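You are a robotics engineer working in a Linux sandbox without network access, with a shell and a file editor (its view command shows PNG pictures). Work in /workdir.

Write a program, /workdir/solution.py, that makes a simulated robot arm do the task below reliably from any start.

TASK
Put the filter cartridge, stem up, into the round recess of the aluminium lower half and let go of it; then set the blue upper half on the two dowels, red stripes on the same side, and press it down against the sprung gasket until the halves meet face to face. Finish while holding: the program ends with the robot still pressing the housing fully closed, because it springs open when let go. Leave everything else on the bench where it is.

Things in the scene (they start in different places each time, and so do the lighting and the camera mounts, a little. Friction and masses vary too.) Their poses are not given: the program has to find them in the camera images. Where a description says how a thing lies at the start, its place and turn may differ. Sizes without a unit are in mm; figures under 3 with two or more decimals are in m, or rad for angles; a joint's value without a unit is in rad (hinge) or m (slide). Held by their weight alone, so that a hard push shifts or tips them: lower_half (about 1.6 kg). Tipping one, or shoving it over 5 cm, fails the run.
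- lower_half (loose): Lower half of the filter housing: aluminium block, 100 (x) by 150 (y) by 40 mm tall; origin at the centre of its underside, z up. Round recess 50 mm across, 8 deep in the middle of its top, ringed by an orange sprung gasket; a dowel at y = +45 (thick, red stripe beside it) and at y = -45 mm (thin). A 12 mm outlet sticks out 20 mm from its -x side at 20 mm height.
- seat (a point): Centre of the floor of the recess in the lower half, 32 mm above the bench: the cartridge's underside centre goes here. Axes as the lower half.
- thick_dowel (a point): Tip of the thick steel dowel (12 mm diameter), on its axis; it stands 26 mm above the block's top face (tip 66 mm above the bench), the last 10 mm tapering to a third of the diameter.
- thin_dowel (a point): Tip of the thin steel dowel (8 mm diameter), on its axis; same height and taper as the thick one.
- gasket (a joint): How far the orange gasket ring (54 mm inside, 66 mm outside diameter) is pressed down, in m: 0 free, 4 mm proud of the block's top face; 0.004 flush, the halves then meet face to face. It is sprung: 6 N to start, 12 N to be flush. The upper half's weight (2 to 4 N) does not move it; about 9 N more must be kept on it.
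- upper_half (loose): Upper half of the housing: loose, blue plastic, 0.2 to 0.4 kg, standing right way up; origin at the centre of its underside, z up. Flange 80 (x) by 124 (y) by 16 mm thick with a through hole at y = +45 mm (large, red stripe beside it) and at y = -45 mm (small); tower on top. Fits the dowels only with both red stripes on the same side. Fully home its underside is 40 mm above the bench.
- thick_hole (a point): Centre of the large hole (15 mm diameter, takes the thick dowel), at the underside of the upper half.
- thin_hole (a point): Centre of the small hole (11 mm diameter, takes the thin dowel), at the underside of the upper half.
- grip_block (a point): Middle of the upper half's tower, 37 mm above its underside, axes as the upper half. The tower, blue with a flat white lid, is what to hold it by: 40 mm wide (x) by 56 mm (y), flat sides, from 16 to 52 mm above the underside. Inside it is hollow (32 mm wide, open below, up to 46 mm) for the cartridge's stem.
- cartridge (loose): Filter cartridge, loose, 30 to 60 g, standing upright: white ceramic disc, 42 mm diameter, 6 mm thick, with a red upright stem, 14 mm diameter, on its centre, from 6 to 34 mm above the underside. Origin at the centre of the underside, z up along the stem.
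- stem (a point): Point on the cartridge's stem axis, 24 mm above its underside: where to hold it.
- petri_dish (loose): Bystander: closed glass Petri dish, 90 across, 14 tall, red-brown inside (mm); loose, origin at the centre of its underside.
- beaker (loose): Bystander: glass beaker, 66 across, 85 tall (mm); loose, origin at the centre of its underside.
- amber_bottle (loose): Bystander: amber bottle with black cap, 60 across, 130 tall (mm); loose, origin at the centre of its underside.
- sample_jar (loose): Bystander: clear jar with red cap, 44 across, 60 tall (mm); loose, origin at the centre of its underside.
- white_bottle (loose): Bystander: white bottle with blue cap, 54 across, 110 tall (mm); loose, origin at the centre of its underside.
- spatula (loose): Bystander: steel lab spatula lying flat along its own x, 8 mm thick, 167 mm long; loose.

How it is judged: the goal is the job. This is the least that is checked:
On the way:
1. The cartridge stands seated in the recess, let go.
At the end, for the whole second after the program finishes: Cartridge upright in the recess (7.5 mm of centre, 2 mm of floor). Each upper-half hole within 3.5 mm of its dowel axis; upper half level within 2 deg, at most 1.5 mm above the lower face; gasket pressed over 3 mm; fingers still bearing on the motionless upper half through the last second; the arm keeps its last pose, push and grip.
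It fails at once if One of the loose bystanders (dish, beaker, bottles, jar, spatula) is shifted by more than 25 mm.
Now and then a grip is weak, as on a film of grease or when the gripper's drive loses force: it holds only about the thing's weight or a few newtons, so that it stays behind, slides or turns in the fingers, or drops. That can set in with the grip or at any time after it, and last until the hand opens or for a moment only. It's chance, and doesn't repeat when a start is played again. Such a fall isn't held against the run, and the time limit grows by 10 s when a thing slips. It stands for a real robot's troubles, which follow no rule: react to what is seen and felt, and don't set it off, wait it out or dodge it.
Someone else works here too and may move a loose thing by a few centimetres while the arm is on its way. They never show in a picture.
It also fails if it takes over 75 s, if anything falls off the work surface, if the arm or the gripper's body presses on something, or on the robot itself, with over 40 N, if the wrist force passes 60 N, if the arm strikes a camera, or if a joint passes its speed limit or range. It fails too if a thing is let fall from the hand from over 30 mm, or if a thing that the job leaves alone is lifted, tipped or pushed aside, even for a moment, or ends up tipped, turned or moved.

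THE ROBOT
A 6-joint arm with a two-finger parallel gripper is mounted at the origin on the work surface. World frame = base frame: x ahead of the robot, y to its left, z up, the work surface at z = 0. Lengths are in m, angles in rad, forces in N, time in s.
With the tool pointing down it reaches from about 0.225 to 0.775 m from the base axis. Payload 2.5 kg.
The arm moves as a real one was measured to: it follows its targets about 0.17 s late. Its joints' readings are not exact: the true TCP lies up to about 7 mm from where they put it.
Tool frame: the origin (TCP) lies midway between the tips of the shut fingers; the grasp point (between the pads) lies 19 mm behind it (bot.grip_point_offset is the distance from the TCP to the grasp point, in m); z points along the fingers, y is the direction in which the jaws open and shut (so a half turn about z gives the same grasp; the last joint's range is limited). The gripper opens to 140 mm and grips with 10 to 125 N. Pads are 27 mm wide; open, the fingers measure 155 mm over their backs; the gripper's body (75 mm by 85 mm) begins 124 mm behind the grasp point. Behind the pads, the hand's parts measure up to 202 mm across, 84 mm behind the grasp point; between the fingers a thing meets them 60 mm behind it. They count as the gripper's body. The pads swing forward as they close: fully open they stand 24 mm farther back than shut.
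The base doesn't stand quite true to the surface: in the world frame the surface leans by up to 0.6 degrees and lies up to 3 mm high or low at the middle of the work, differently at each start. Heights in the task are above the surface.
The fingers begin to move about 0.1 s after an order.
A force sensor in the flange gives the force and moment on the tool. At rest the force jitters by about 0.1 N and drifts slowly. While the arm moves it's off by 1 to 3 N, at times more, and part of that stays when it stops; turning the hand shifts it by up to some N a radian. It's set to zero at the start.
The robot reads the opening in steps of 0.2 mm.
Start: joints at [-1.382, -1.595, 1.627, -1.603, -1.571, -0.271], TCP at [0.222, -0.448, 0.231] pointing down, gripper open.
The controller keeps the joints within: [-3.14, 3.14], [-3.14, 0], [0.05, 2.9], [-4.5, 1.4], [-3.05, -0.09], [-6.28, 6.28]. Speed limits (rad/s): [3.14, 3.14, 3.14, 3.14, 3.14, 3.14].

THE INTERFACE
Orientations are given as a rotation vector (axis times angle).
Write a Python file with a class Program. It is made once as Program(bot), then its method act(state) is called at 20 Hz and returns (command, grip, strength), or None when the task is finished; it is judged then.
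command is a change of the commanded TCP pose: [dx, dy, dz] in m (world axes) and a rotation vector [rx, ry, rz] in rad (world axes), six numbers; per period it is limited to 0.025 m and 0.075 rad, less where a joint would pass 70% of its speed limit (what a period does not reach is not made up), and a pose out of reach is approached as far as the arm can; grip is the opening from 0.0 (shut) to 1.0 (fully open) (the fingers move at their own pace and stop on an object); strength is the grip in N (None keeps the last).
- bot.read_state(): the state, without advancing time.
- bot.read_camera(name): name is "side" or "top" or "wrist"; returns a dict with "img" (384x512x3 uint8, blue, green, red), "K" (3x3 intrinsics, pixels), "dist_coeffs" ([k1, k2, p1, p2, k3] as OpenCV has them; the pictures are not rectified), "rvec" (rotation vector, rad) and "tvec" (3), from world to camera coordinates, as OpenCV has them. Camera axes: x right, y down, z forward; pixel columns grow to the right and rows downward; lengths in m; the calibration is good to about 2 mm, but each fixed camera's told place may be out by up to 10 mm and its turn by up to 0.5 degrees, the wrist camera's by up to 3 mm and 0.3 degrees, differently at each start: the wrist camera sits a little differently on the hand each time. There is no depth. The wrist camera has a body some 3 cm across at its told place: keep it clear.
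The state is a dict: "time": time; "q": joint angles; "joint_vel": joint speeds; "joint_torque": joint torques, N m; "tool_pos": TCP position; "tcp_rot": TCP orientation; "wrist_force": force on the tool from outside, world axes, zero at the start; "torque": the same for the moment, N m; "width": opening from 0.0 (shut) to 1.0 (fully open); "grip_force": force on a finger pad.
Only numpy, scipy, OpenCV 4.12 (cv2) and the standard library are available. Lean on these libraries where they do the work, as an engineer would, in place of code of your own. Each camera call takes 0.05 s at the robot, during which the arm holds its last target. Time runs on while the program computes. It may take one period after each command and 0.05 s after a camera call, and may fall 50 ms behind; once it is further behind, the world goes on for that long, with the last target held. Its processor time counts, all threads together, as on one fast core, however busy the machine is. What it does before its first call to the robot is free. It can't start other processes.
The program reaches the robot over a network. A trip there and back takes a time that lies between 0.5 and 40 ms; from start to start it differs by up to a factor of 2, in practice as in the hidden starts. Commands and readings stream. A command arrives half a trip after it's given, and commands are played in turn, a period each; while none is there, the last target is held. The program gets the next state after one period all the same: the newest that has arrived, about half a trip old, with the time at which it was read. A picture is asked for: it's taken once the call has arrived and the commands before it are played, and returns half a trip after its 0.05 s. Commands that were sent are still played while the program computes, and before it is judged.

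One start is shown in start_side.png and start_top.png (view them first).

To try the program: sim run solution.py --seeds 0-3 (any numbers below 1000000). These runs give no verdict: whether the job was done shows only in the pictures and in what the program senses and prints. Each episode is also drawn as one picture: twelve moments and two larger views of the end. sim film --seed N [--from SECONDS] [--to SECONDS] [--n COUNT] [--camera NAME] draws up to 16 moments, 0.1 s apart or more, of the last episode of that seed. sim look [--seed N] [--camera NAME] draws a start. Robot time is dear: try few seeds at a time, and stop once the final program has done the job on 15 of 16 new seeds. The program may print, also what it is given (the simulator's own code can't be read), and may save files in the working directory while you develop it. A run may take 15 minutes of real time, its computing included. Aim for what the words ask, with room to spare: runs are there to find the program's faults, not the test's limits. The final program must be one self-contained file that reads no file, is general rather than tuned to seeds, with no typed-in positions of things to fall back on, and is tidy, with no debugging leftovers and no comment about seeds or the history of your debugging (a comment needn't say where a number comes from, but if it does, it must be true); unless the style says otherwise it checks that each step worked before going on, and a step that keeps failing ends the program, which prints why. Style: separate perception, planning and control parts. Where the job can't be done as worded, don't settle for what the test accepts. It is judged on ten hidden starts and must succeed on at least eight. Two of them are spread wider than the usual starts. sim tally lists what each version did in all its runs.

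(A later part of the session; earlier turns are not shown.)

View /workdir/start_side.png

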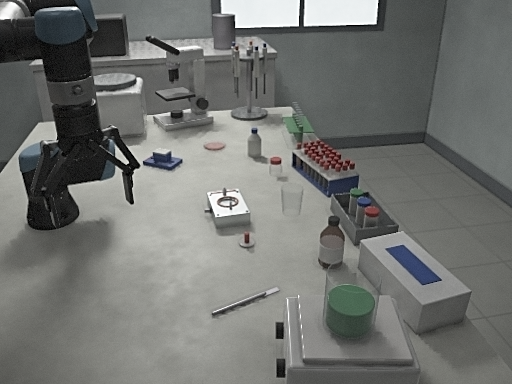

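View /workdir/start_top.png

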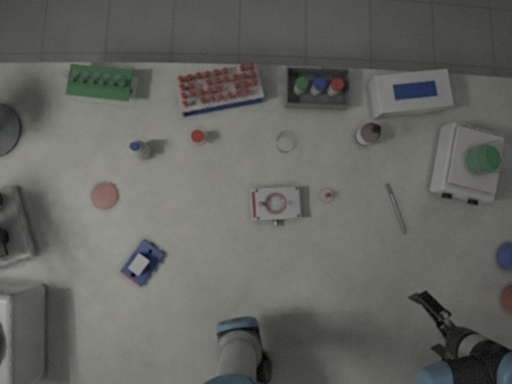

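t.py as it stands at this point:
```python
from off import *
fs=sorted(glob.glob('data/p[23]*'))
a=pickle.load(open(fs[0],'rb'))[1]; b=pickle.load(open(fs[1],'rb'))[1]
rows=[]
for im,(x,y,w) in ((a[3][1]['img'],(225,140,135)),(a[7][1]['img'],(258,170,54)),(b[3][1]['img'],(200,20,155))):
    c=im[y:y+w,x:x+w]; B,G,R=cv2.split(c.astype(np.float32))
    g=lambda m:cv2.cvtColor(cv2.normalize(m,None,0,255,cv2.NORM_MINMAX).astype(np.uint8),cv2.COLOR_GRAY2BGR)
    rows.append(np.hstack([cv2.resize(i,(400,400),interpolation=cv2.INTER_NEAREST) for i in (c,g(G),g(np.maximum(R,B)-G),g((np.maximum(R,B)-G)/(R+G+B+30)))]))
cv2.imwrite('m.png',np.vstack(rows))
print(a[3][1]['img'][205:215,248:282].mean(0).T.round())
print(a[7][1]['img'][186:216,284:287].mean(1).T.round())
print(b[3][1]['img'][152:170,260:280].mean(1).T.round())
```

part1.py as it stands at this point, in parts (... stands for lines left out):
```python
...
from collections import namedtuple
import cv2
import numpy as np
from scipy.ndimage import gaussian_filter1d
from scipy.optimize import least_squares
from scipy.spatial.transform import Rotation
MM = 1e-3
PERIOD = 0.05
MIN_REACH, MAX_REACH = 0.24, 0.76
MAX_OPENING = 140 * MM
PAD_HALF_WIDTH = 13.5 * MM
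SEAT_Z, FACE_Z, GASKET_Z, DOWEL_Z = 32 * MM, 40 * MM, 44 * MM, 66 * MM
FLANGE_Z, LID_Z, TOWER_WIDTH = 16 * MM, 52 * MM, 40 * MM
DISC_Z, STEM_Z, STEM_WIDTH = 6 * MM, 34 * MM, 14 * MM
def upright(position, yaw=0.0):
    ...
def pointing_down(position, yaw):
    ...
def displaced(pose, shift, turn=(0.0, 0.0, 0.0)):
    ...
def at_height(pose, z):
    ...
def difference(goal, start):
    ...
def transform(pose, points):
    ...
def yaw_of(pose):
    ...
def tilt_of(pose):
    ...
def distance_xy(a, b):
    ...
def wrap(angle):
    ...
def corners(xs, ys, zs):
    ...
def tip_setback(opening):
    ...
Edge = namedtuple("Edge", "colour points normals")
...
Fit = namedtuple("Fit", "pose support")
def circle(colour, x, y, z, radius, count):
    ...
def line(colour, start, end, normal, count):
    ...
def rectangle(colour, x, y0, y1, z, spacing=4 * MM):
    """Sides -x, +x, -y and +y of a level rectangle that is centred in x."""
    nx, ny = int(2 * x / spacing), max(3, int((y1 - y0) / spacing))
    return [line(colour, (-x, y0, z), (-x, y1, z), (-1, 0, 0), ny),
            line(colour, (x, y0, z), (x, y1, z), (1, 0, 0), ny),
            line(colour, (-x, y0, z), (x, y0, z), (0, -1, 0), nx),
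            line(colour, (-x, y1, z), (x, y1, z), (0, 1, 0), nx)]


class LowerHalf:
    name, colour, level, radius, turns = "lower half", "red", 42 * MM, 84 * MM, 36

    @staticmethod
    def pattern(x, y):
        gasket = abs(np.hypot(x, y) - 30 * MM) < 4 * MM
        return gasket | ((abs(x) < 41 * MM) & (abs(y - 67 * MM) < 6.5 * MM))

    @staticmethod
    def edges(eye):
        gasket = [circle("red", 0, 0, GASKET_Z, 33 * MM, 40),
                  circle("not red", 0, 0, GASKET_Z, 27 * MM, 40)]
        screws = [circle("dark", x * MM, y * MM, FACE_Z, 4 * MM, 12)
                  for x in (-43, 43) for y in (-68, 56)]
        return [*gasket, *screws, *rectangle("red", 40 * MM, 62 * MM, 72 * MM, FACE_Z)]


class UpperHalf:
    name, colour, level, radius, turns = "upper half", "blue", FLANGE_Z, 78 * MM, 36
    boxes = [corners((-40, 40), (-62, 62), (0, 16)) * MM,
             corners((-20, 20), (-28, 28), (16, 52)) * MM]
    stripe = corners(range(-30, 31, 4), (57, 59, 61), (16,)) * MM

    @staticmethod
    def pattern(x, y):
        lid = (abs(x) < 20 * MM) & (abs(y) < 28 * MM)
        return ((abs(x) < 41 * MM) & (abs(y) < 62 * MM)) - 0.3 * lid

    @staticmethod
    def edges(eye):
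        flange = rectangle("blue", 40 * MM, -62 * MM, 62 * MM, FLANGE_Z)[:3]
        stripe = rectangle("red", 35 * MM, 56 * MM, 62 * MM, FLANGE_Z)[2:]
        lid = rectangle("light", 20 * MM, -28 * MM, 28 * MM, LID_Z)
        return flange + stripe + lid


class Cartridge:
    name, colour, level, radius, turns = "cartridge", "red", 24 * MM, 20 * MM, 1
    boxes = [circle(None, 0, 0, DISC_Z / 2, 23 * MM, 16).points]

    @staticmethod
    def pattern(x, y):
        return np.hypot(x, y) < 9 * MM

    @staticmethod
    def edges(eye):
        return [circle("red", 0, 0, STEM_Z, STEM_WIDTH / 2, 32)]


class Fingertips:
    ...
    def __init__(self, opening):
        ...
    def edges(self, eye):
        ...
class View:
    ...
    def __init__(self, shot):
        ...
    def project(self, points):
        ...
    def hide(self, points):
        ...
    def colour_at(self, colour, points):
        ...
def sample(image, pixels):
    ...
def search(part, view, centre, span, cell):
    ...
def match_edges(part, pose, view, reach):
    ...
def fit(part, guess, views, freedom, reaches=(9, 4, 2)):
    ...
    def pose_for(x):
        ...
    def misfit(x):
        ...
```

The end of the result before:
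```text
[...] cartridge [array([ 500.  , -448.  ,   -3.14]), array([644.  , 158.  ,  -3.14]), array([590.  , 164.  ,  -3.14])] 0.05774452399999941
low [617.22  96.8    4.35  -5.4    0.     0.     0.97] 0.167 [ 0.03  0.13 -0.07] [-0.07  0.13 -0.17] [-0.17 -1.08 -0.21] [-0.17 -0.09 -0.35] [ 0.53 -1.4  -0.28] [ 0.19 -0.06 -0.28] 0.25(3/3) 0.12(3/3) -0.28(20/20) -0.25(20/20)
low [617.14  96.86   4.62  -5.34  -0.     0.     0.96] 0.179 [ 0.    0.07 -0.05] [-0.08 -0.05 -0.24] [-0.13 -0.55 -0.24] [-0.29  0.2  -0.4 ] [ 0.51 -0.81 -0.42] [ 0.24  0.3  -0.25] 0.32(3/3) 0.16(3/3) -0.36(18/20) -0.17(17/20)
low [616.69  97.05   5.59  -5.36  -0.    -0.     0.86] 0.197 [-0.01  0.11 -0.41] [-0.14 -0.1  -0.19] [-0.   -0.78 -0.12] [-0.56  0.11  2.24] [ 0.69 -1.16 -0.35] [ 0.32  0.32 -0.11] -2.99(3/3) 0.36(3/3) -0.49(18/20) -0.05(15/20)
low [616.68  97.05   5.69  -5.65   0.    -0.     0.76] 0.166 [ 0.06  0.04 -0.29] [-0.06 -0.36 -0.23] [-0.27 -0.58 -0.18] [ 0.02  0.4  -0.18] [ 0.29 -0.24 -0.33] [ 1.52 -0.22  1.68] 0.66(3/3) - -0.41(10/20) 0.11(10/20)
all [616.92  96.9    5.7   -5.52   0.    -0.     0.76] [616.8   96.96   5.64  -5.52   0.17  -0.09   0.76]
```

```bash
cd /workdir; sed -i 's/(-43, 43) for y in (-68, 56)/(-42, 42) for y in (-68, 55)/; s/40 \* MM, 62 \* MM, 72 \* MM/40 * MM, 61 * MM, 71 * MM/; s/y - 67 \* MM/y - 66 * MM/; s/FACE_Z, 4 \* MM, 12/FACE_Z, 3.7 * MM, 12/' part1.py
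cat > part2.py <<'E'

def freedom(xy, z, tilt=0.0, yaw=0.0):
    """How far a pose may be from its guess: mm for the shifts, degrees for the turns."""
    return np.r_[np.array([xy, xy, z]) * MM, np.radians([tilt, tilt, yaw])] + 1e-7


class Eyes:
    """Takes pictures and measures the parts in them."""

    def __init__(self, bot):
        self.bot = bot
        self.mount = None
        self.mount_error = None

    def overhead(self):
        return View(self.bot.read_camera("top"))

    def calibrate(self, hand, opening):
        """Find how the wrist camera sits on the hand from where it sees the fingertips."""
        if self.mount_error is not None:
            return
        view = View(self.bot.read_camera("wrist"))
        self.mount = np.linalg.inv(hand) @ view.pose
        tips = fit(Fingertips(opening), hand, [view], freedom(3, 2))
        error = (np.linalg.inv(hand) @ tips.pose)[:3, 3]
        if tips.support > 0.9 and abs(error).max() < 6 * MM:
            self.mount_error = error

    def wrist(self, opening):
        """A wrist picture with the fingers masked; view.hand is the hand's pose for it."""
        view = View(self.bot.read_camera("wrist"))
        view.hand = view.pose @ np.linalg.inv(self.mount)
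        if self.mount_error is not None:
            view.pose[:3, 3] -= view.hand[:3, :3] @ self.mount_error
        pad = corners((-13.5, 13.5), (0, 7), (-68, 0))
        links = np.vstack([corners((-18, 18), (-3, 20), (-62,)),
                           corners((-14, 14), (0, 38), (-62,)),
                           corners((-22, 22), (-25, 55), (-150,))])
        for side in (-1, 1):
            for body in (pad, links):
                points = (body * MM + [0, opening / 2, -tip_setback(opening)]) * [1, side, 1]
                view.hide(transform(view.hand, points))
        return view

    @staticmethod
    def spot(part, near, view):
        """Find a part, at any turn, in one wrist picture."""
        best = Fit(near, 0.0)
        for pose in search(part, view, near[:3, 3], 130 * MM, 2.5 * MM):
            for turn in part.lookalike_turns:
                trial = fit(part, pose @ upright([0, 0, 0], turn), [view], freedom(20, 6, 0, 15))
                best = max(best, trial, key=lambda f: f.support)
            if best.support > part.good_support:
                break
        return best

    @staticmethod
    def in_hand(part, grip, view):
        """Measure the held part, given its last pose in the hand; then mask it in the view."""
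        found = fit(part, view.hand @ grip, [view], freedom(1.5, 8, 5, 2), (7, 3, 2))
        for box in part.boxes:
            view.hide(transform(found.pose, box))
        return found


# ------------------------------------------------------------------ planning

TRAVEL_Z = 175 * MM     # a held part passes over the tallest bottle
STEM_GRIP_Z = 16 * MM   # TCP above the part's underside
TOWER_GRIP_Z = 19 * MM


def levelled(pose, tolerance):
    """The pose with a tilt of under tolerance degrees dropped as measuring noise."""
    return upright(pose[:3, 3], yaw_of(pose)) if tilt_of(pose) < np.radians(tolerance) else pose


def within_reach(pose, nearest=MIN_REACH):
    radius = np.linalg.norm(pose[:2, 3])
    out = pose.copy()
    out[:2, 3] *= np.clip(radius, nearest, MAX_REACH) / radius
    return out


def viewpoint(pose, yaw, ahead, aside=0.0):
    """Hand pose at travel height that has the part so far along its x and y axes."""
    above = pointing_down([*pose[:2, 3], TRAVEL_Z], yaw)
    return within_reach(above @ upright([-ahead, -aside, 0]))


def bearing(pose):
    return np.arctan2(pose[1, 3], pose[0, 3])


def backed_off(hand, distance):
    return hand @ upright([0, 0, -distance])


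def stem_grasp(cartridge, yaw):
    pose = levelled(cartridge, 6)
    return pose @ pointing_down([0, 0, STEM_GRIP_Z], yaw - yaw_of(pose))


def tower_grasp(upper):
    """Across the tower's width, the camera over the plain end, where it can see past it."""
    return levelled(upper, 3) @ pointing_down([0, 0, TOWER_GRIP_Z], -np.pi / 2)


def path(start, goal, speed, last_joint):
    """Hand poses, one a period, on a smooth line that keeps off the base and joint limits."""
    spin = wrap(yaw_of(goal) - yaw_of(start))
    if abs(last_joint + bearing(goal) - bearing(start) - spin) > 5.9:
        spin -= 2 * np.pi * np.sign(spin)
    shift, lean = np.split(difference(displaced(goal, 0, [0, 0, -spin]), start), 2)
    length, angle = np.linalg.norm(shift), abs(spin) + np.linalg.norm(lean)
    duration = max(1.6 * length / speed, 2.0 * np.sqrt(length), 1.2 * angle, np.sqrt(angle), 0.1)
    nearest = min(0.35, np.linalg.norm(start[:2, 3]), np.linalg.norm(goal[:2, 3]))
    for phase in np.linspace(0, np.pi, int(np.ceil(duration / PERIOD)) + 1)[1:]:
        share = (1 - np.cos(phase)) / 2
        pose = displaced(displaced(start, share * shift, share * lean), 0, [0, 0, share * spin])
        pose[:2, 3] *= max(1.0, nearest / np.linalg.norm(pose[:2, 3]))
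        yield pose


# ------------------------------------------------------------------- control

class Setback(Exception):
    """A step did not work; the message says why."""


class Arm:
    """Motions, written as generators that yield one pose change a period."""

    def __init__(self):
        self.state = self.pose = self.target = None
        self.jaws, self.strength = MAX_OPENING, 40.0
        self.held_width = None

    def update(self, state):
        self.state = state
        self.pose = displaced(np.eye(4), state["tool_pos"], state["tcp_rot"])
        if self.target is None:
            self.target = self.pose

    @property
    def opening(self):
        return self.state["width"] * MAX_OPENING

    @property
    def force(self):
        return np.array(self.state["wrist_force"])

    def step(self, pose):
        command, self.target = difference(pose, self.target), pose
        yield command

    def wait(self, periods):
        """Hold the target; returns the mean force meanwhile."""
        total = np.zeros(3)
        for _ in range(periods):
            yield from self.step(self.target)
            total += self.force
        return total / periods

    def settle(self):
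        yield from self.wait(4)
        for _ in range(12):
            if np.abs(self.state["joint_vel"]).max() < 0.012:
                break
            yield from self.wait(1)

    def check_grip(self):
        if self.held_width is not None and self.opening < self.held_width - 6 * MM:
            raise Setback("the part slipped out of the fingers")

    def move(self, goal, speed=0.42, settle=True):
        """Move through free space, stopping on a knock or when the held part is lost."""
        for _ in range(3):
            usual = self.force
            for pose in path(self.target, goal, speed, self.state["q"][5]):
                yield from self.step(pose)
                self.check_grip()
                if np.linalg.norm(self.force) > np.linalg.norm(usual) + 18:
                    yield from self.recoil()
                    raise Setback("the hand knocked against something")
            if not settle:
                return
            yield from self.settle()
            miss = abs(difference(goal, self.pose))
            if miss[:3].max() < 1.5 * MM and miss[3:].max() < 0.006:
                return
            yield from self.wait(3)
            self.target = self.pose
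        raise Setback("a pose is out of the arm's reach")

    def recoil(self):
        """Bring the target back to where the lagging arm is."""
        start, change = self.target, difference(self.pose, self.target)
        count = int(max(np.linalg.norm(change[:3]) / 0.02, np.linalg.norm(change[3:]) / 0.06)) + 1
        for share in np.arange(1, count + 1) / count:
            yield from self.step(displaced(start, *np.split(share * change, 2)))

    def set_jaws(self, opening, strength=None):
        """Move the fingers and wait until they stand still."""
        self.jaws, self.strength, self.held_width = opening, strength or self.strength, None
        yield from self.wait(4)
        for _ in range(25):
            before = self.opening
            yield from self.wait(2)
            if abs(self.opening - before) < 0.3 * MM:
                break

    def grip(self, width, strength):
        yield from self.set_jaws(0.0, strength)
        if abs(self.opening - width) > 3 * MM:
            raise Setback(f"the fingers shut to {self.opening / MM:.0f} mm, not {width / MM:.0f}")
        self.held_width = width

    def feel_down(self, lowest, speed, limit, tare):
        """Sink, giving way to side forces, until pushed back by limit N. True on contact."""
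        overrun = 0
        while overrun < 4:
            force = self.force - tare
            if force[2] > limit:
                yield from self.step(at_height(self.target, self.pose[2, 3]))
                return True
            side = force[:2] - np.clip(force[:2], -2.5, 2.5)
            drop = min(speed * PERIOD, max(0.0, self.target[2, 3] - lowest))
            overrun += drop < 1e-6
            yield from self.step(displaced(self.target, [*np.clip(side, -6, 6) * 0.03 * MM, -drop]))
            self.check_grip()
        return False

    def press(self, push, lowest, tare):
        """Push down until the force stays near push N with the hand at rest."""
        steady = 0
        for _ in range(160):
            shortfall = push - (self.force - tare)[2]
            steady = steady + 1 if abs(shortfall) < 3 else 0
            if steady >= 6:
                return
            if self.target[2, 3] < lowest:
                break
            drop = np.clip(0.008 * shortfall, -0.2, 0.2) * MM
            yield from self.step(displaced(self.target, [0, 0, -drop]))
        raise Setback("the push on the upper half did not build up")


# ---------------------------------------------------------------------- task

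class Program:
    ATTEMPTS = 4

    def __init__(self, bot):
        self.eyes, self.arm = Eyes(bot), Arm()
        self.poses = {}
        self.park = None
        self.script = self.run()

    def act(self, state):
        self.arm.update(state)
        command = next(self.script, None)
        if command is None:
            return None
        return command, self.arm.jaws / MAX_OPENING, self.arm.strength

    def run(self):
        self.park = self.arm.pose
        self.eyes.calibrate(self.arm.pose, self.arm.opening)
        for step in (self.survey, self.seat_cartridge, self.close_housing):
            for _ in range(self.ATTEMPTS):
                try:
                    yield from self.clear_off()
                    yield from step()
                    break
                except Setback as reason:
                    print(f"{self.arm.state['time']:.1f} s, {step.__name__}: {reason}")
            else:
                print(f"Giving up: {step.__name__} failed {self.ATTEMPTS} times.")
                return
        print("The cartridge is seated and the housing is held shut.")

    def look(self):
        return self.eyes.wrist(self.arm.opening)

    def clear_off(self):
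        """Leave the hand empty and at travel height."""
        arm = self.arm
        if arm.jaws == 0:
            yield from arm.set_jaws(arm.opening + 16 * MM)
        if arm.target[2, 3] < TRAVEL_Z - MM:
            yield from arm.move(at_height(arm.target, TRAVEL_Z), settle=False)

    def survey(self, parts=(LowerHalf, UpperHalf, Cartridge)):
        """Place the parts roughly from above, with the arm out of the way."""
        if distance_xy(self.arm.target, self.park) > MM:
            yield from self.arm.move(self.park)
        view = self.eyes.overhead()
        for part in parts:
            poses = search(part, view, [MAX_REACH, 0, 0], 0.66, 3.5 * MM)
            if not poses:
                raise Setback(f"the {part.name} is not to be seen within reach")
            self.poses[part] = poses[0]

    def sight(self, part, yaw, ahead, aside=0.0):
        """Go and find a part with the wrist camera; returns the picture it was found in."""
        for surveyed in (False, True):
            yield from self.arm.move(viewpoint(self.poses[part], yaw, ahead, aside))
            view = self.look()
            found = self.eyes.spot(part, self.poses[part], view)
            if found.support > part.good_support:
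                self.poses[part] = found.pose
                return view
            if not surveyed:
                yield from self.survey([part])
        raise Setback(f"the {part.name} was not recognised from close by")

    def confirm(self, part, views, leeway, reaches=(9, 4, 2)):
        """Refine a part's pose, making sure that it is still there."""
        found = fit(part, self.poses[part], views, leeway, reaches)
        if found.support <= part.good_support:
            raise Setback(f"the {part.name} is not where it was expected")
        self.poses[part] = found.pose
        return found.pose

    def pick(self, part, views, grasp_for, width, strength):
        """Grasp a part that has been sighted and lift it; returns its pose in the hand."""
        arm = self.arm
        yield from arm.move(backed_off(grasp_for(self.poses[part]), 50 * MM))
        grasp = grasp_for(self.confirm(part, [self.look()], freedom(10, 0.5, 3, 10)))
        yield from arm.move(grasp, speed=0.1)
        yield from arm.grip(width, strength)
        view = self.look()
        standing = self.eyes.in_hand(part, np.linalg.inv(grasp) @ self.poses[part], view)
        grip = np.linalg.inv(view.hand) @ standing.pose
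        yield from arm.move(displaced(grasp, [0, 0, 14 * MM]))
        view = self.look()
        lifted = self.eyes.in_hand(part, grip, view)
        slide = np.linalg.norm(difference(lifted.pose, view.hand @ grip)[:3])
        if lifted.support < 0.4 or slide > 4 * MM:
            raise Setback(f"the {part.name} slid in the fingers")
        yield from arm.move(at_height(grasp, TRAVEL_Z), settle=False)
        return np.linalg.inv(view.hand) @ lifted.pose

    def line_up(self, part, grip, goal_for, height):
        """Bring the held part to a height over the lower half, both measured in one picture."""
        view = self.look()
        held = self.eyes.in_hand(part, grip, view)
        lower = self.confirm(LowerHalf, [view], freedom(5, 0, 0, 3), (5, 3, 2))
        grip = np.linalg.inv(view.hand) @ levelled(held.pose, 4)
        yield from self.arm.move(displaced(goal_for(lower), [0, 0, height]) @ np.linalg.inv(grip))
        return grip

    def seat_cartridge(self):
        arm = self.arm
        arm.jaws = 40 * MM
        yaw = 0.0
        first = yield from self.sight(Cartridge, yaw, 90 * MM)
        yield from arm.move(viewpoint(self.poses[Cartridge], yaw, 0))
        self.confirm(Cartridge, [first, self.look()], freedom(20, 30, 5))
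        grip = yield from self.pick(Cartridge, [], lambda pose: stem_grasp(pose, yaw), STEM_WIDTH, 30)

        yaw = bearing(self.poses[LowerHalf])
        yield from self.sight(LowerHalf, yaw, 100 * MM)
        turn = yaw_of(arm.target @ grip)

        def goal_for(lower):
            return upright(lower[:3, 3], turn)

        grip = np.linalg.inv(arm.target) @ levelled(arm.target @ grip, 4)
        yield from arm.move(displaced(goal_for(self.poses[LowerHalf]), [0, 0, 95 * MM]) @ np.linalg.inv(grip))
        grip = yield from self.line_up(Cartridge, grip, goal_for, GASKET_Z + 8 * MM)
        seated = arm.target[2, 3] - (GASKET_Z + 8 * MM - SEAT_Z)
        tare = yield from arm.wait(3)
        touched = (yield from arm.feel_down(seated + 4 * MM, 15 * MM, 4, tare)) or \
            (yield from arm.feel_down(seated - 8 * MM, 6 * MM, 3, tare))
        print("seat touch", touched, (arm.pose[2, 3] - seated) / MM)
        self.poses[Cartridge] = arm.pose @ grip
        yield from arm.set_jaws(28 * MM)
        yield from arm.move(displaced(arm.target, [0, 0, 50 * MM]))
        near = self.look()
        yield from arm.move(viewpoint(self.poses[LowerHalf], yaw, 60 * MM))
        far = self.look()
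        lower = self.confirm(LowerHalf, [near, far], freedom(10, 5, 0, 5))
        cartridge = self.confirm(Cartridge, [near, far], freedom(10, 5, 10))
        print("seated", (np.linalg.inv(lower) @ cartridge)[:3, 3] / MM, np.degrees(tilt_of(cartridge)))

    def close_housing(self):
        arm = self.arm
        arm.jaws = 62 * MM
        yield from self.sight(UpperHalf, yaw_of(tower_grasp(self.poses[UpperHalf])), 40 * MM)
        yield from arm.move(at_height(tower_grasp(self.poses[UpperHalf]), TRAVEL_Z), settle=False)
        grip = yield from self.pick(UpperHalf, [], tower_grasp, TOWER_WIDTH, 60)
        grip = np.linalg.inv(arm.target) @ levelled(arm.target @ grip, 4)
        yield from arm.move(at_height(self.poses[LowerHalf] @ np.linalg.inv(grip), TRAVEL_Z))
        grip = yield from self.line_up(UpperHalf, grip, lambda lower: lower, DOWEL_Z + 14 * MM)
        grip = yield from self.line_up(UpperHalf, grip, lambda lower: lower, DOWEL_Z + 5 * MM)
        shut = arm.target[2, 3] - (DOWEL_Z + 5 * MM - FACE_Z)
        tare = yield from arm.wait(3)
        touched = yield from arm.feel_down(shut - 2 * MM, 12 * MM, 5, tare)
        print("gasket touch", touched, (arm.pose[2, 3] - shut) / MM)
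        yield from arm.set_jaws(TOWER_WIDTH + 4 * MM)
        tare = yield from arm.wait(3)
        yield from arm.press(20, shut - 12 * MM, tare)
        yield from arm.grip(TOWER_WIDTH, 25)
        yield from arm.press(22, shut - 12 * MM, tare)
        print("closed", (arm.pose[2, 3] + tip_setback(arm.opening) - FLANGE_Z - FACE_Z - self.poses[LowerHalf][2, 3]) / MM)
        self.eyes.in_hand(UpperHalf, np.linalg.inv(arm.pose) @ displaced(self.poses[LowerHalf], [0, 0, FACE_Z]), self.look())
E
python3 - <<'E'
s=open('part1.py').read()
s=s.replace('''84 * MM, 36
''','''84 * MM, 36
    lookalike_turns, good_support = (0,), 0.65
''').replace('''78 * MM, 36
''','''78 * MM, 36
    lookalike_turns, good_support = (0, np.pi), 0.8
''').replace('''20 * MM, 1
''','''20 * MM, 1
    lookalike_turns, good_support = (0,), 0.55
''').replace('STEM_WIDTH / 2, 32)]','STEM_WIDTH / 2, 32),\n                circle("light", 0, 0, DISC_Z, 21 * MM, 32)]')
open('solution.py','w').write(s+open('part2.py').read())
E
cat > hook.py <<'E'

# ---- development instrumentation
import pickle, time as _t
np.set_printoptions(precision=2,suppress=True,linewidth=170)
_P=Program; _fit=fit; _L={'log':[],'pics':[],'fits':[]}; _now=[0]
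def fit(part,guess,views,*a):
    f=_fit(part,guess,views,*a)
    n=getattr(part,'name','tips'); h=getattr(views[-1],'hand',None); h=guess if h is None else h
    _L['fits'].append((_now[0],n,len(_L['pics'])-1,len(views),f.pose,f.support,h,views[-1].pose.copy(),views[-1].clear>0))
    return f
class _B:
    def __init__(s,b): s.b=b
    def read_camera(s,n):
        c=s.b.read_camera(n); _L['pics'].append((_now[0],n,c)); return c
class Program(_P):
    def __init__(s,bot): _P.__init__(s,_B(bot)); s.f='data/r_%d.pkl'%(_t.time()*10%1e8); s.k=0; s.n={k:0 for k in _L}; print(s.f)
    def act(s,st):
        _now[0]=st['time']; r=None
        try:
            r=_P.act(s,st)
            if r is not None and 'tamper' in globals(): r=tamper(s,st,r)
        finally:
            _L['log'].append((st,s.arm.target,s.arm.jaws)); s.k+=1
            if r is None or s.k%5==0:
                with open(s.f,'ab') as f: pickle.dump({k:v[s.n[k]:] for k,v in _L.items()},f)
                s.n={k:len(v) for k,v in _L.items()}
        return r
E
cat > an.py <<'E'
import pickle,sys,glob
from solution import *
np.set_printoptions(precision=1,suppress=True,linewidth=170)
def load(f):
    L={'log':[],'pics':[],'fits':[]}
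    with open(f,'rb') as h:
        try:
            while 1:
                for k,v in pickle.load(h).items(): L[k]+=v
        except EOFError: pass
    return L
def pick(a): return sorted(glob.glob('data/r_*'))[int(a)] if a.startswith('-') else glob.glob(f'data/r_*{a}.pkl')[0]
if __name__=='__main__':
  L=load(pick(sys.argv[1])); m=sys.argv[2]
  if m=='f':
    for t,n,i,nv,p,s,h,c,cl in L['fits']: print('%5.1f %-10s #%d/%d'%(t,n,i,nv),p[:3,3]*1e3,'yaw %.1f'%np.degrees(yaw_of(p)),'tilt',np.degrees(p[:2,2]),'sup %.2f'%s,'inhand',(np.linalg.inv(h)@p)[:3,3]*1e3)
  if m=='l':
    for st,T,j in L['log'][::int(sys.argv[5]) if len(sys.argv)>5 else 1]:
        if float(sys.argv[3])<=st['time']<=float(sys.argv[4]): print('%.2f'%st['time'],st['tool_pos']*1e3,(T[:3,3]-st['tool_pos'])*1e3,'F',st['wrist_force'],'w %.1f/%.0f g %.0f'%(st['width']*140,j*1e3,st['grip_force']))
  if m=='p':
    I=[]
    for i,(t,n,c) in enumerate(L['pics']):
        if n!='wrist' or i==0 or (len(sys.argv)>3 and str(i) not in sys.argv[3:]): continue
        im=cv2.resize(c['img'],None,fx=2,fy=2,interpolation=cv2.INTER_CUBIC); v=View(c); best={}
        for f in L['fits']:
            if f[2]==i and f[1]!='tips' and f[5]>=best.get(f[1],[0]*6)[5]: best[f[1]]=f
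        for f in best.values():
            P={p.name:p for p in (LowerHalf,UpperHalf,Cartridge)}.get(f[1]); v.pose=f[7]
            if P is None: continue
            for e in (P.edges(None) if callable(P.edges) else P.edges):
                for q in v.project(transform(f[4],e.points)):
                    vis=0<=q[0]<511 and 0<=q[1]<383 and f[8][int(q[1]+.5),int(q[0]+.5)]
                    cv2.circle(im,tuple(int(x) for x in np.rint(q*2+.5)),1,(0,255,0) if vis else (0,200,255),-1)
        im=im[40:680,330:840].copy(); cv2.putText(im,'#%d %.1f'%(i,t),(5,25),0,.8,(255,255,0),2); I.append(im)
    while len(I)%4: I.append(I[0]*0)
    cv2.imwrite('m.png',np.vstack([np.hstack(I[i:i+4]) for i in range(0,len(I),4)]))
E
cat solution.py hook.py > dev.py; sim run dev.py --seeds 0; python3 an.py -1 f; python3 an.py -1 p
```

View /workdir/m.png

```text
seed 0: stopped at 19.09 s: the force at the wrist passed 60 N (19.09 s, 0.44 s of it while the program computed)
  peaks (forces smoothed over 0.04 s; joint_speed as a share of its limit): {'wrist_N': 60.35, 'joint_speed': 0.34}
  printed:
    data/r_92169370.pkl
    8.1 s, seat_cartridge: the cartridge slid in the fingers
seed 0 drawn, picture: /workdir/pics/film_6_0.png
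1 run
  0.0 tips       #0/1 [ 220.6 -445.8  233.1] yaw -63.7 tilt [-0.  0.] sup 1.00 inhand [-2.6  0.2 -1.9]
  3.7 cartridge  #2/1 [628.6 223.    0. ] yaw -158.9 tilt [-0. -0.] sup 1.00 inhand [ 85.7  -0.2 174.9]
  4.8 cartridge  #3/2 [628.3 223.5   4.7] yaw -158.9 tilt [-0.3 -0.9] sup 0.98 inhand [ -0.1  -0.5 170.3]
  5.9 cartridge  #4/1 [627.4 222.7   4.6] yaw 173.1 tilt [-0.5 -0.5] sup 1.00 inhand [-0.9  0.7 66.2]
  7.5 cartridge  #5/1 [627.1 222.8   6.4] yaw 173.0 tilt [ 1.2 -1.7] sup 0.62 inhand [-0.4 -0.1 14.3]
  8.1 cartridge  #6/1 [628.9 223.3  23.6] yaw 173.0 tilt [ 3.7 -3.2] sup 0.65 inhand [ 1.5 -0.5 10.7]
 10.3 cartridge  #7/1 [628.6 226.1   1.1] yaw -168.4 tilt [-0. -0.] sup 1.00 inhand [ 91.1  -3.3 174. ]
 11.4 cartridge  #8/2 [628.3 226.6   5. ] yaw -168.4 tilt [-0.4 -1. ] sup 0.98 inhand [ -0.2  -0.5 170. ]
 12.5 cartridge  #9/1 [627.4 225.8   4.9] yaw 164.1 tilt [-0.6 -0.5] sup 1.00 inhand [-0.8  0.7 66.3]
 14.1 cartridge  #10/1 [627.7 225.9   7.9] yaw 164.0 tilt [-0.2 -1.7] sup 0.67 inhand [ 0.2 -0.1 13.2]
 14.7 cartridge  #11/1 [628.9 226.6  23.2] yaw 164.0 tilt [ 2.7 -5.9] sup 0.72 inhand [ 1.5 -0.8 11.4]
 17.2 lower half #12/1 [470.5 -40.4   4.2] yaw -21.9 tilt [ 0. -0.] sup 1.00 inhand [ 96.1   3.9 170.8]
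 18.3 cartridge  #13/1 [480.5 -37.  127.1] yaw 158.4 tilt [-16.1  -2.9] sup 0.67 inhand [ 12.9  -2.1 -16.1]
 18.3 lower half #13/1 [470.2 -40.6   4.2] yaw -21.9 tilt [-0.  0.] sup 0.98 inhand [ -2.8 -10.3 105.9]
```

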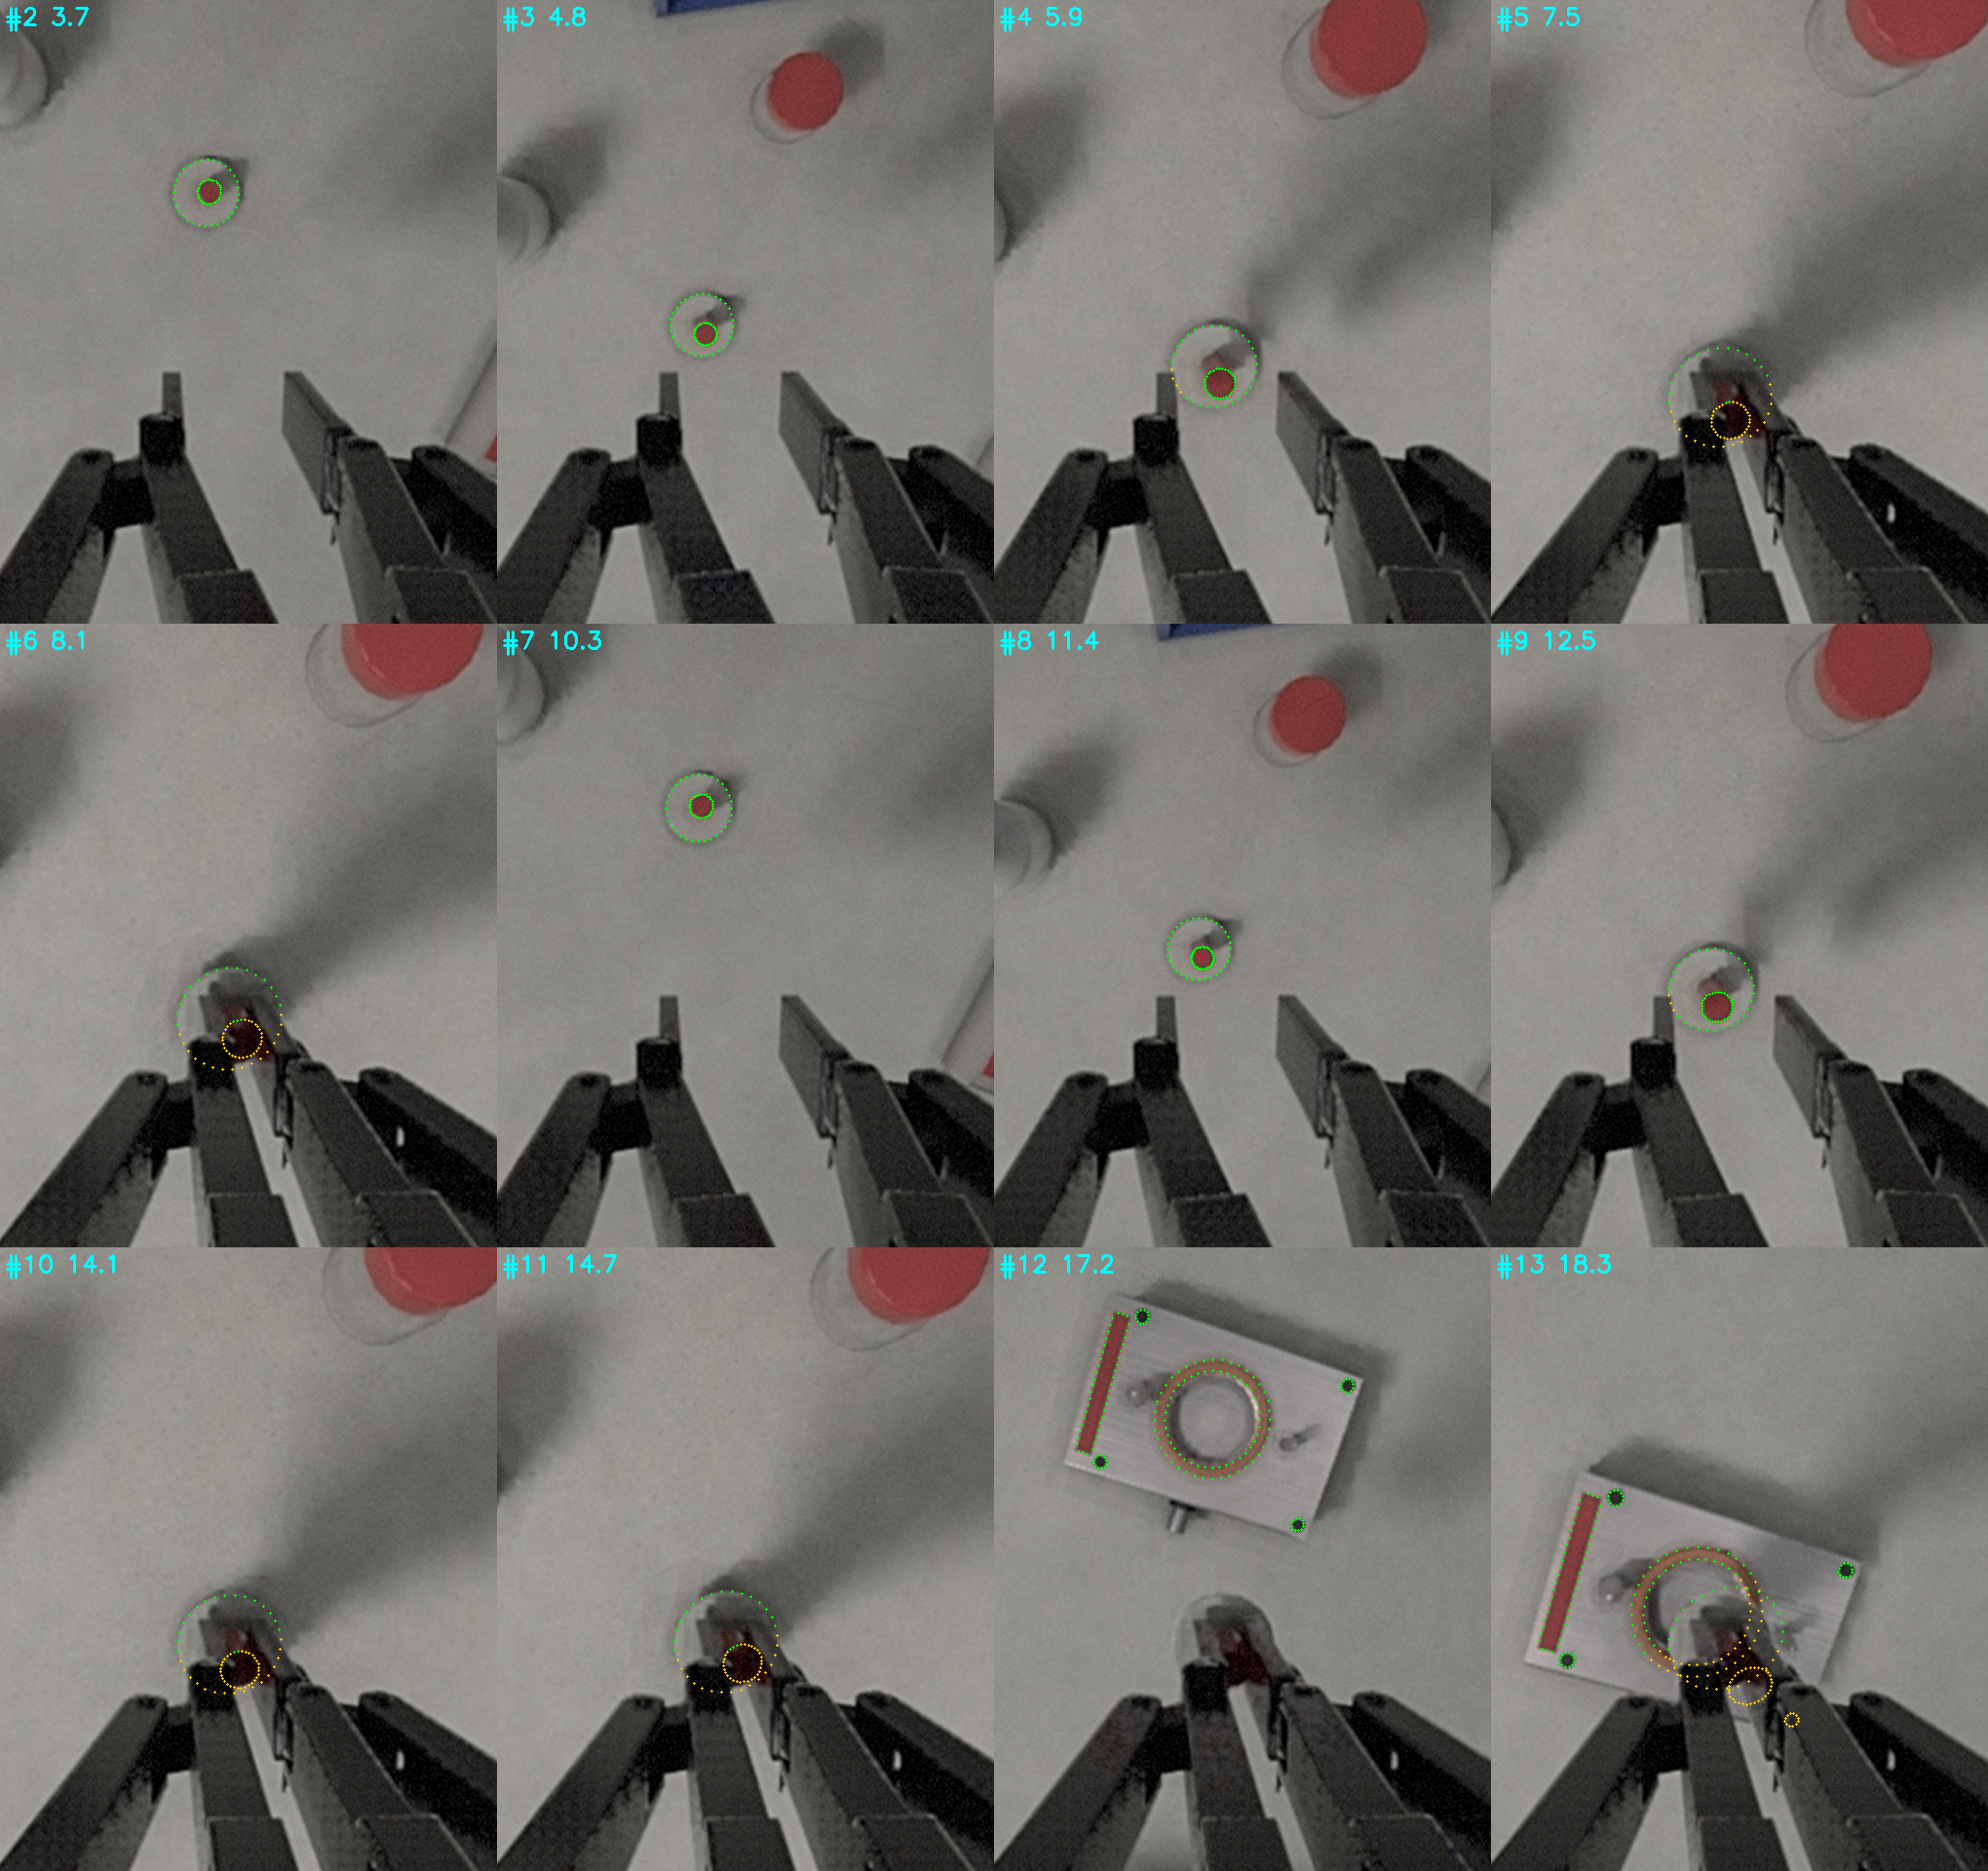

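```bash
cd /workdir; python3 an.py -1 l 6.3 9; python3 an.py -1 l 18.4 20; cat > t.py <<'E'
from an import *
L=load(pick('-1')); rows=[]
for i in (5,6,10,11,12,13):
    c=L['pics'][i][2]; v=View(c); s=np.s_[185:255,250:315]
    m=v.maps['red']/(v.maps['light']+.1)
    rows.append(np.vstack([cv2.resize(x,None,fx=5,fy=5,interpolation=cv2.INTER_NEAREST) for x in (cv2.convertScaleAbs(c['img'][s],alpha=1.6),cv2.cvtColor(np.clip(m[s]*300,0,255).astype(np.uint8),8))]))
cv2.imwrite('m.png',np.hstack(rows))
E
python3 t.py
```

View /workdir/m.png

```text
6.31 [628.3 223.4  64. ] [ -0.4  -0.2 -16. ] F [-6.5 -2.3  0.3] w 40.0/40 g 0
6.36 [628.2 223.3  60.9] [ -0.5  -0.3 -17.5] F [-5.9 -2.4  0.4] w 40.0/40 g 0
6.41 [628.2 223.3  57.2] [ -0.5  -0.3 -18.4] F [-6.  -2.2  0.3] w 40.0/40 g 0
6.46 [628.1 223.2  53.2] [ -0.5  -0.3 -18.7] F [-6.1 -2.4  0. ] w 40.0/40 g 0
6.51 [628.  223.2  48.9] [ -0.4  -0.3 -18.3] F [-6.9 -2.6  0.1] w 40.0/40 g 0
6.56 [627.9 223.1  44.5] [ -0.4  -0.3 -17.4] F [-6.7 -2.9 -0.2] w 40.0/40 g 0
6.61 [627.8 223.   40.2] [ -0.4  -0.2 -15.8] F [-6.1 -2.1 -0.3] w 40.0/40 g 0
6.66 [627.7 223.   36. ] [ -0.3  -0.2 -13.7] F [-5.4 -1.9  0.1] w 40.0/40 g 0
6.71 [627.6 222.9  32.2] [ -0.2  -0.2 -11.2] F [-5.7 -2.1 -0. ] w 40.0/40 g 0
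6.76 [627.5 222.9  28.8] [-0.1 -0.1 -8.2] F [-6.3 -2.3  0.1] w 40.0/40 g 0
6.81 [627.4 222.8  26. ] [-0.  -0.1 -5.4] F [-5.9 -2.7 -0.4] w 40.0/40 g 0
6.86 [627.4 222.8  23.9] [-0.  -0.  -3.3] F [-6.2 -2.2 -0.1] w 40.0/40 g 0
6.91 [627.3 222.8  22.5] [ 0.1 -0.  -1.9] F [-6.4 -1.9  0. ] w 40.0/40 g 0
6.96 [627.3 222.7  21.6] [ 0.1  0.  -1. ] F [-6.2 -2.2 -0. ] w 40.0/40 g 0
7.01 [627.3 222.7  21.2] [ 0.   0.  -0.5] F [-6.1 -2.4  0.2] w 40.0/40 g 0
7.06 [627.3 222.8  20.9] [ 0.  -0.  -0.3] F [-6.  -2.2 -0. ] w 40.0/40 g 0
7.11 [627.3 222.7  20.8] [ 0.   0.  -0.2] F [-6.3 -2.  -0. ] w 40.0/0 g 0
7.16 [627.4 222.7  20.7] [ 0.   0.  -0.1] F [-6.1 -2.   0.3] w 40.0/0 g 0
7.21 [627.4 222.7  20.7] [ 0.   0.  -0.1] F [-6.3 -2.2  0.2] w 40.0/0 g 0
7.26 [627.4 222.7  20.6] [ 0.  0. -0.] F [-6.3 -2.2  0.1] w 32.1/0 g 0
7.31 [627.4 222.7  20.6] [ 0.  0. -0.] F [-5.9 -2.1 -0. ] w 19.7/0 g 0
7.36 [627.5 222.7  20.8] [-0.1  0.  -0.2] F [-5.8 -2.1  0.6] w 11.8/0 g 30
7.41 [627.5 222.8  20.8] [-0.1 -0.  -0.2] F [-6.2 -2.4  1.8] w 11.8/0 g 30
7.46 [627.5 222.8  20.8] [-0.1 -0.  -0.2] F [-6.2 -2.2  1.9] w 11.8/0 g 30
7.51 [627.5 222.8  20.8] [-0.1 -0.   1.2] F [-6.1 -2.   1.4] w 11.8/0 g 30
7.62 [627.5 222.8  20.8] [-0.1 -0.   4.6] F [-6.  -2.1  1.2] w 11.8/0 g 30
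7.67 [627.4 222.7  20.9] [-0.   0.   8.9] F [-6.2 -2.1 -0.5] w 11.8/0 g 30
7.72 [627.2 222.7  21.5] [ 0.1  0.  11.8] F [-6.3 -2.1 -1.3] w 11.8/0 g 30
7.78 [627.2 222.7  23.2] [ 0.2  0.  11.4] F [-6.  -1.9 -1.2] w 11.8/0 g 30
7.83 [627.2 222.7  25.9] [0.2 0.  8.7] F [-6.  -2.1 -1.1] w 11.8/0 g 30
7.88 [627.3 222.7  28.8] [0.  0.  5.8] F [-5.8 -1.7 -0.5] w 11.8/0 g 30
7.92 [627.4 222.8  31.2] [-0.1 -0.   3.4] F [-6.  -1.8 -0. ] w 11.8/0 g 30
7.97 [627.5 222.8  32.7] [-0.1 -0.   1.9] F [-6.3 -2.4 -0.6] w 11.8/0 g 30
8.03 [627.5 222.8  33.6] [-0.1 -0.   1. ] F [-6.  -2.4 -0.6] w 11.8/0 g 30
8.07 [627.4 222.8  34. ] [-0.  -0.   0.6] F [-5.6 -1.8 -0.7] w 11.8/0 g 30
8.12 [627.4 222.8  34.3] [-0.  -0.   0.3] F [-6.  -2.  -0.7] w 11.8/28 g 30
8.23 [627.3 222.7  34.5] [0.  0.  0.1] F [-5.8 -2.1 -0.5] w 11.8/28 g 30
8.28 [627.4 222.7  34.5] [0.  0.  0.1] F [-6.1 -2.2 -0.8] w 11.8/28 g 30
8.33 [627.3 222.7  34.6] [0.  0.  0.1] F [-5.8 -2.6 -0.3] w 19.8/28 g 0
8.38 [627.4 222.7  34.6] [0. 0. 0.] F [-6.1 -2.  -0.2] w 27.4/28 g 0
8.43 [627.4 222.8  34.6] [-0. -0. -0.] F [-6.1 -2.4 -0.2] w 27.7/28 g 0
8.48 [627.4 222.8  34.6] [ 0. -0.  0.] F [-5.9 -2.2 -0.2] w 27.9/28 g 0
8.53 [627.4 222.8  34.6] [ 0. -0.  0.] F [-6.  -2.  -0.1] w 27.9/28 g 0
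8.58 [627.4 222.7  34.6] [0.  0.  1.5] F [-6.  -1.9 -0.2] w 27.9/28 g 0
8.63 [627.4 222.8  34.6] [ 0.  -0.   6.1] F [-5.9 -2.2 -0.6] w 27.9/28 g 0
8.68 [627.3 222.7  34.8] [ 0.1  0.  13.3] F [-6.1 -2.2 -0.8] w 27.9/28 g 0
8.73 [627.2 222.7  35.7] [ 0.2  0.  22.2] F [-5.4 -2.1 -0.9] w 27.9/28 g 0
8.78 [627.1 222.7  38.1] [ 0.2  0.1 31.6] F [-5.3 -2.1 -1.5] w 27.9/28 g 0
8.83 [627.1 222.7  42.6] [ 0.3  0.1 40.5] F [-6.2 -2.2 -1.9] w 27.9/28 g 0
8.88 [627.1 222.7  49.3] [ 0.2  0.1 48.1] F [-6.2 -2.2 -2. ] w 27.9/28 g 0
8.93 [627.2 222.7  58.2] [ 0.1  0.  53.9] F [-7.3 -2.3 -1.3] w 27.9/28 g 0
8.98 [627.4 222.7  69. ] [-0.   0.  57.5] F [-6.4 -2.5 -0.4] w 27.9/28 g 0
18.45 [468.4 -39.9 110.6] [-1.1 -0.4 -5.3] F [-6.2 -2.3 -1. ] w 11.8/0 g 30
18.50 [468.3 -39.9 110.4] [ -2.4  -0.7 -11.3] F [-6.3 -2.5 -0.6] w 11.8/0 g 30
18.55 [468.2 -40.  109.5] [ -4.   -1.2 -18.4] F [-6.4 -1.9 -0. ] w 11.8/0 g 30
18.60 [467.7 -40.1 107.4] [ -5.6  -1.6 -25.4] F [-7.1 -1.7  0.2] w 11.8/0 g 30
18.65 [466.9 -40.4 103.6] [ -6.8  -1.9 -31. ] F [-6.5 -1.6 -0.3] w 11.8/0 g 30
18.70 [465.7 -40.8  98.1] [ -7.7  -2.1 -34.6] F [-5.7 -2.3  0. ] w 11.8/0 g 30
18.75 [464.2 -41.2  91.1] [ -7.9  -2.2 -35.5] F [-5.9 -2.3  0.6] w 11.8/0 g 30
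18.80 [462.5 -41.7  83.1] [ -7.6  -2.1 -33.7] F [-6.  -1.3  0.1] w 11.8/0 g 30
18.85 [460.7 -42.2  74.7] [ -6.6  -1.8 -29.2] F [-5.8 -1.5 -0.4] w 11.8/0 g 30
18.90 [458.9 -42.7  66.5] [ -5.1  -1.4 -22.4] F [-5.2 -1.7 -0.8] w 11.8/0 g 30
18.95 [457.5 -43.2  59.4] [ -3.8  -0.9 -15.3] F [-0.7 -1.   8.4] w 11.8/0 g 31
19.00 [458.  -44.3  54.9] [ -4.3   0.1 -10.8] F [ 5.3  0.9 39.2] w 12.0/0 g 35
```

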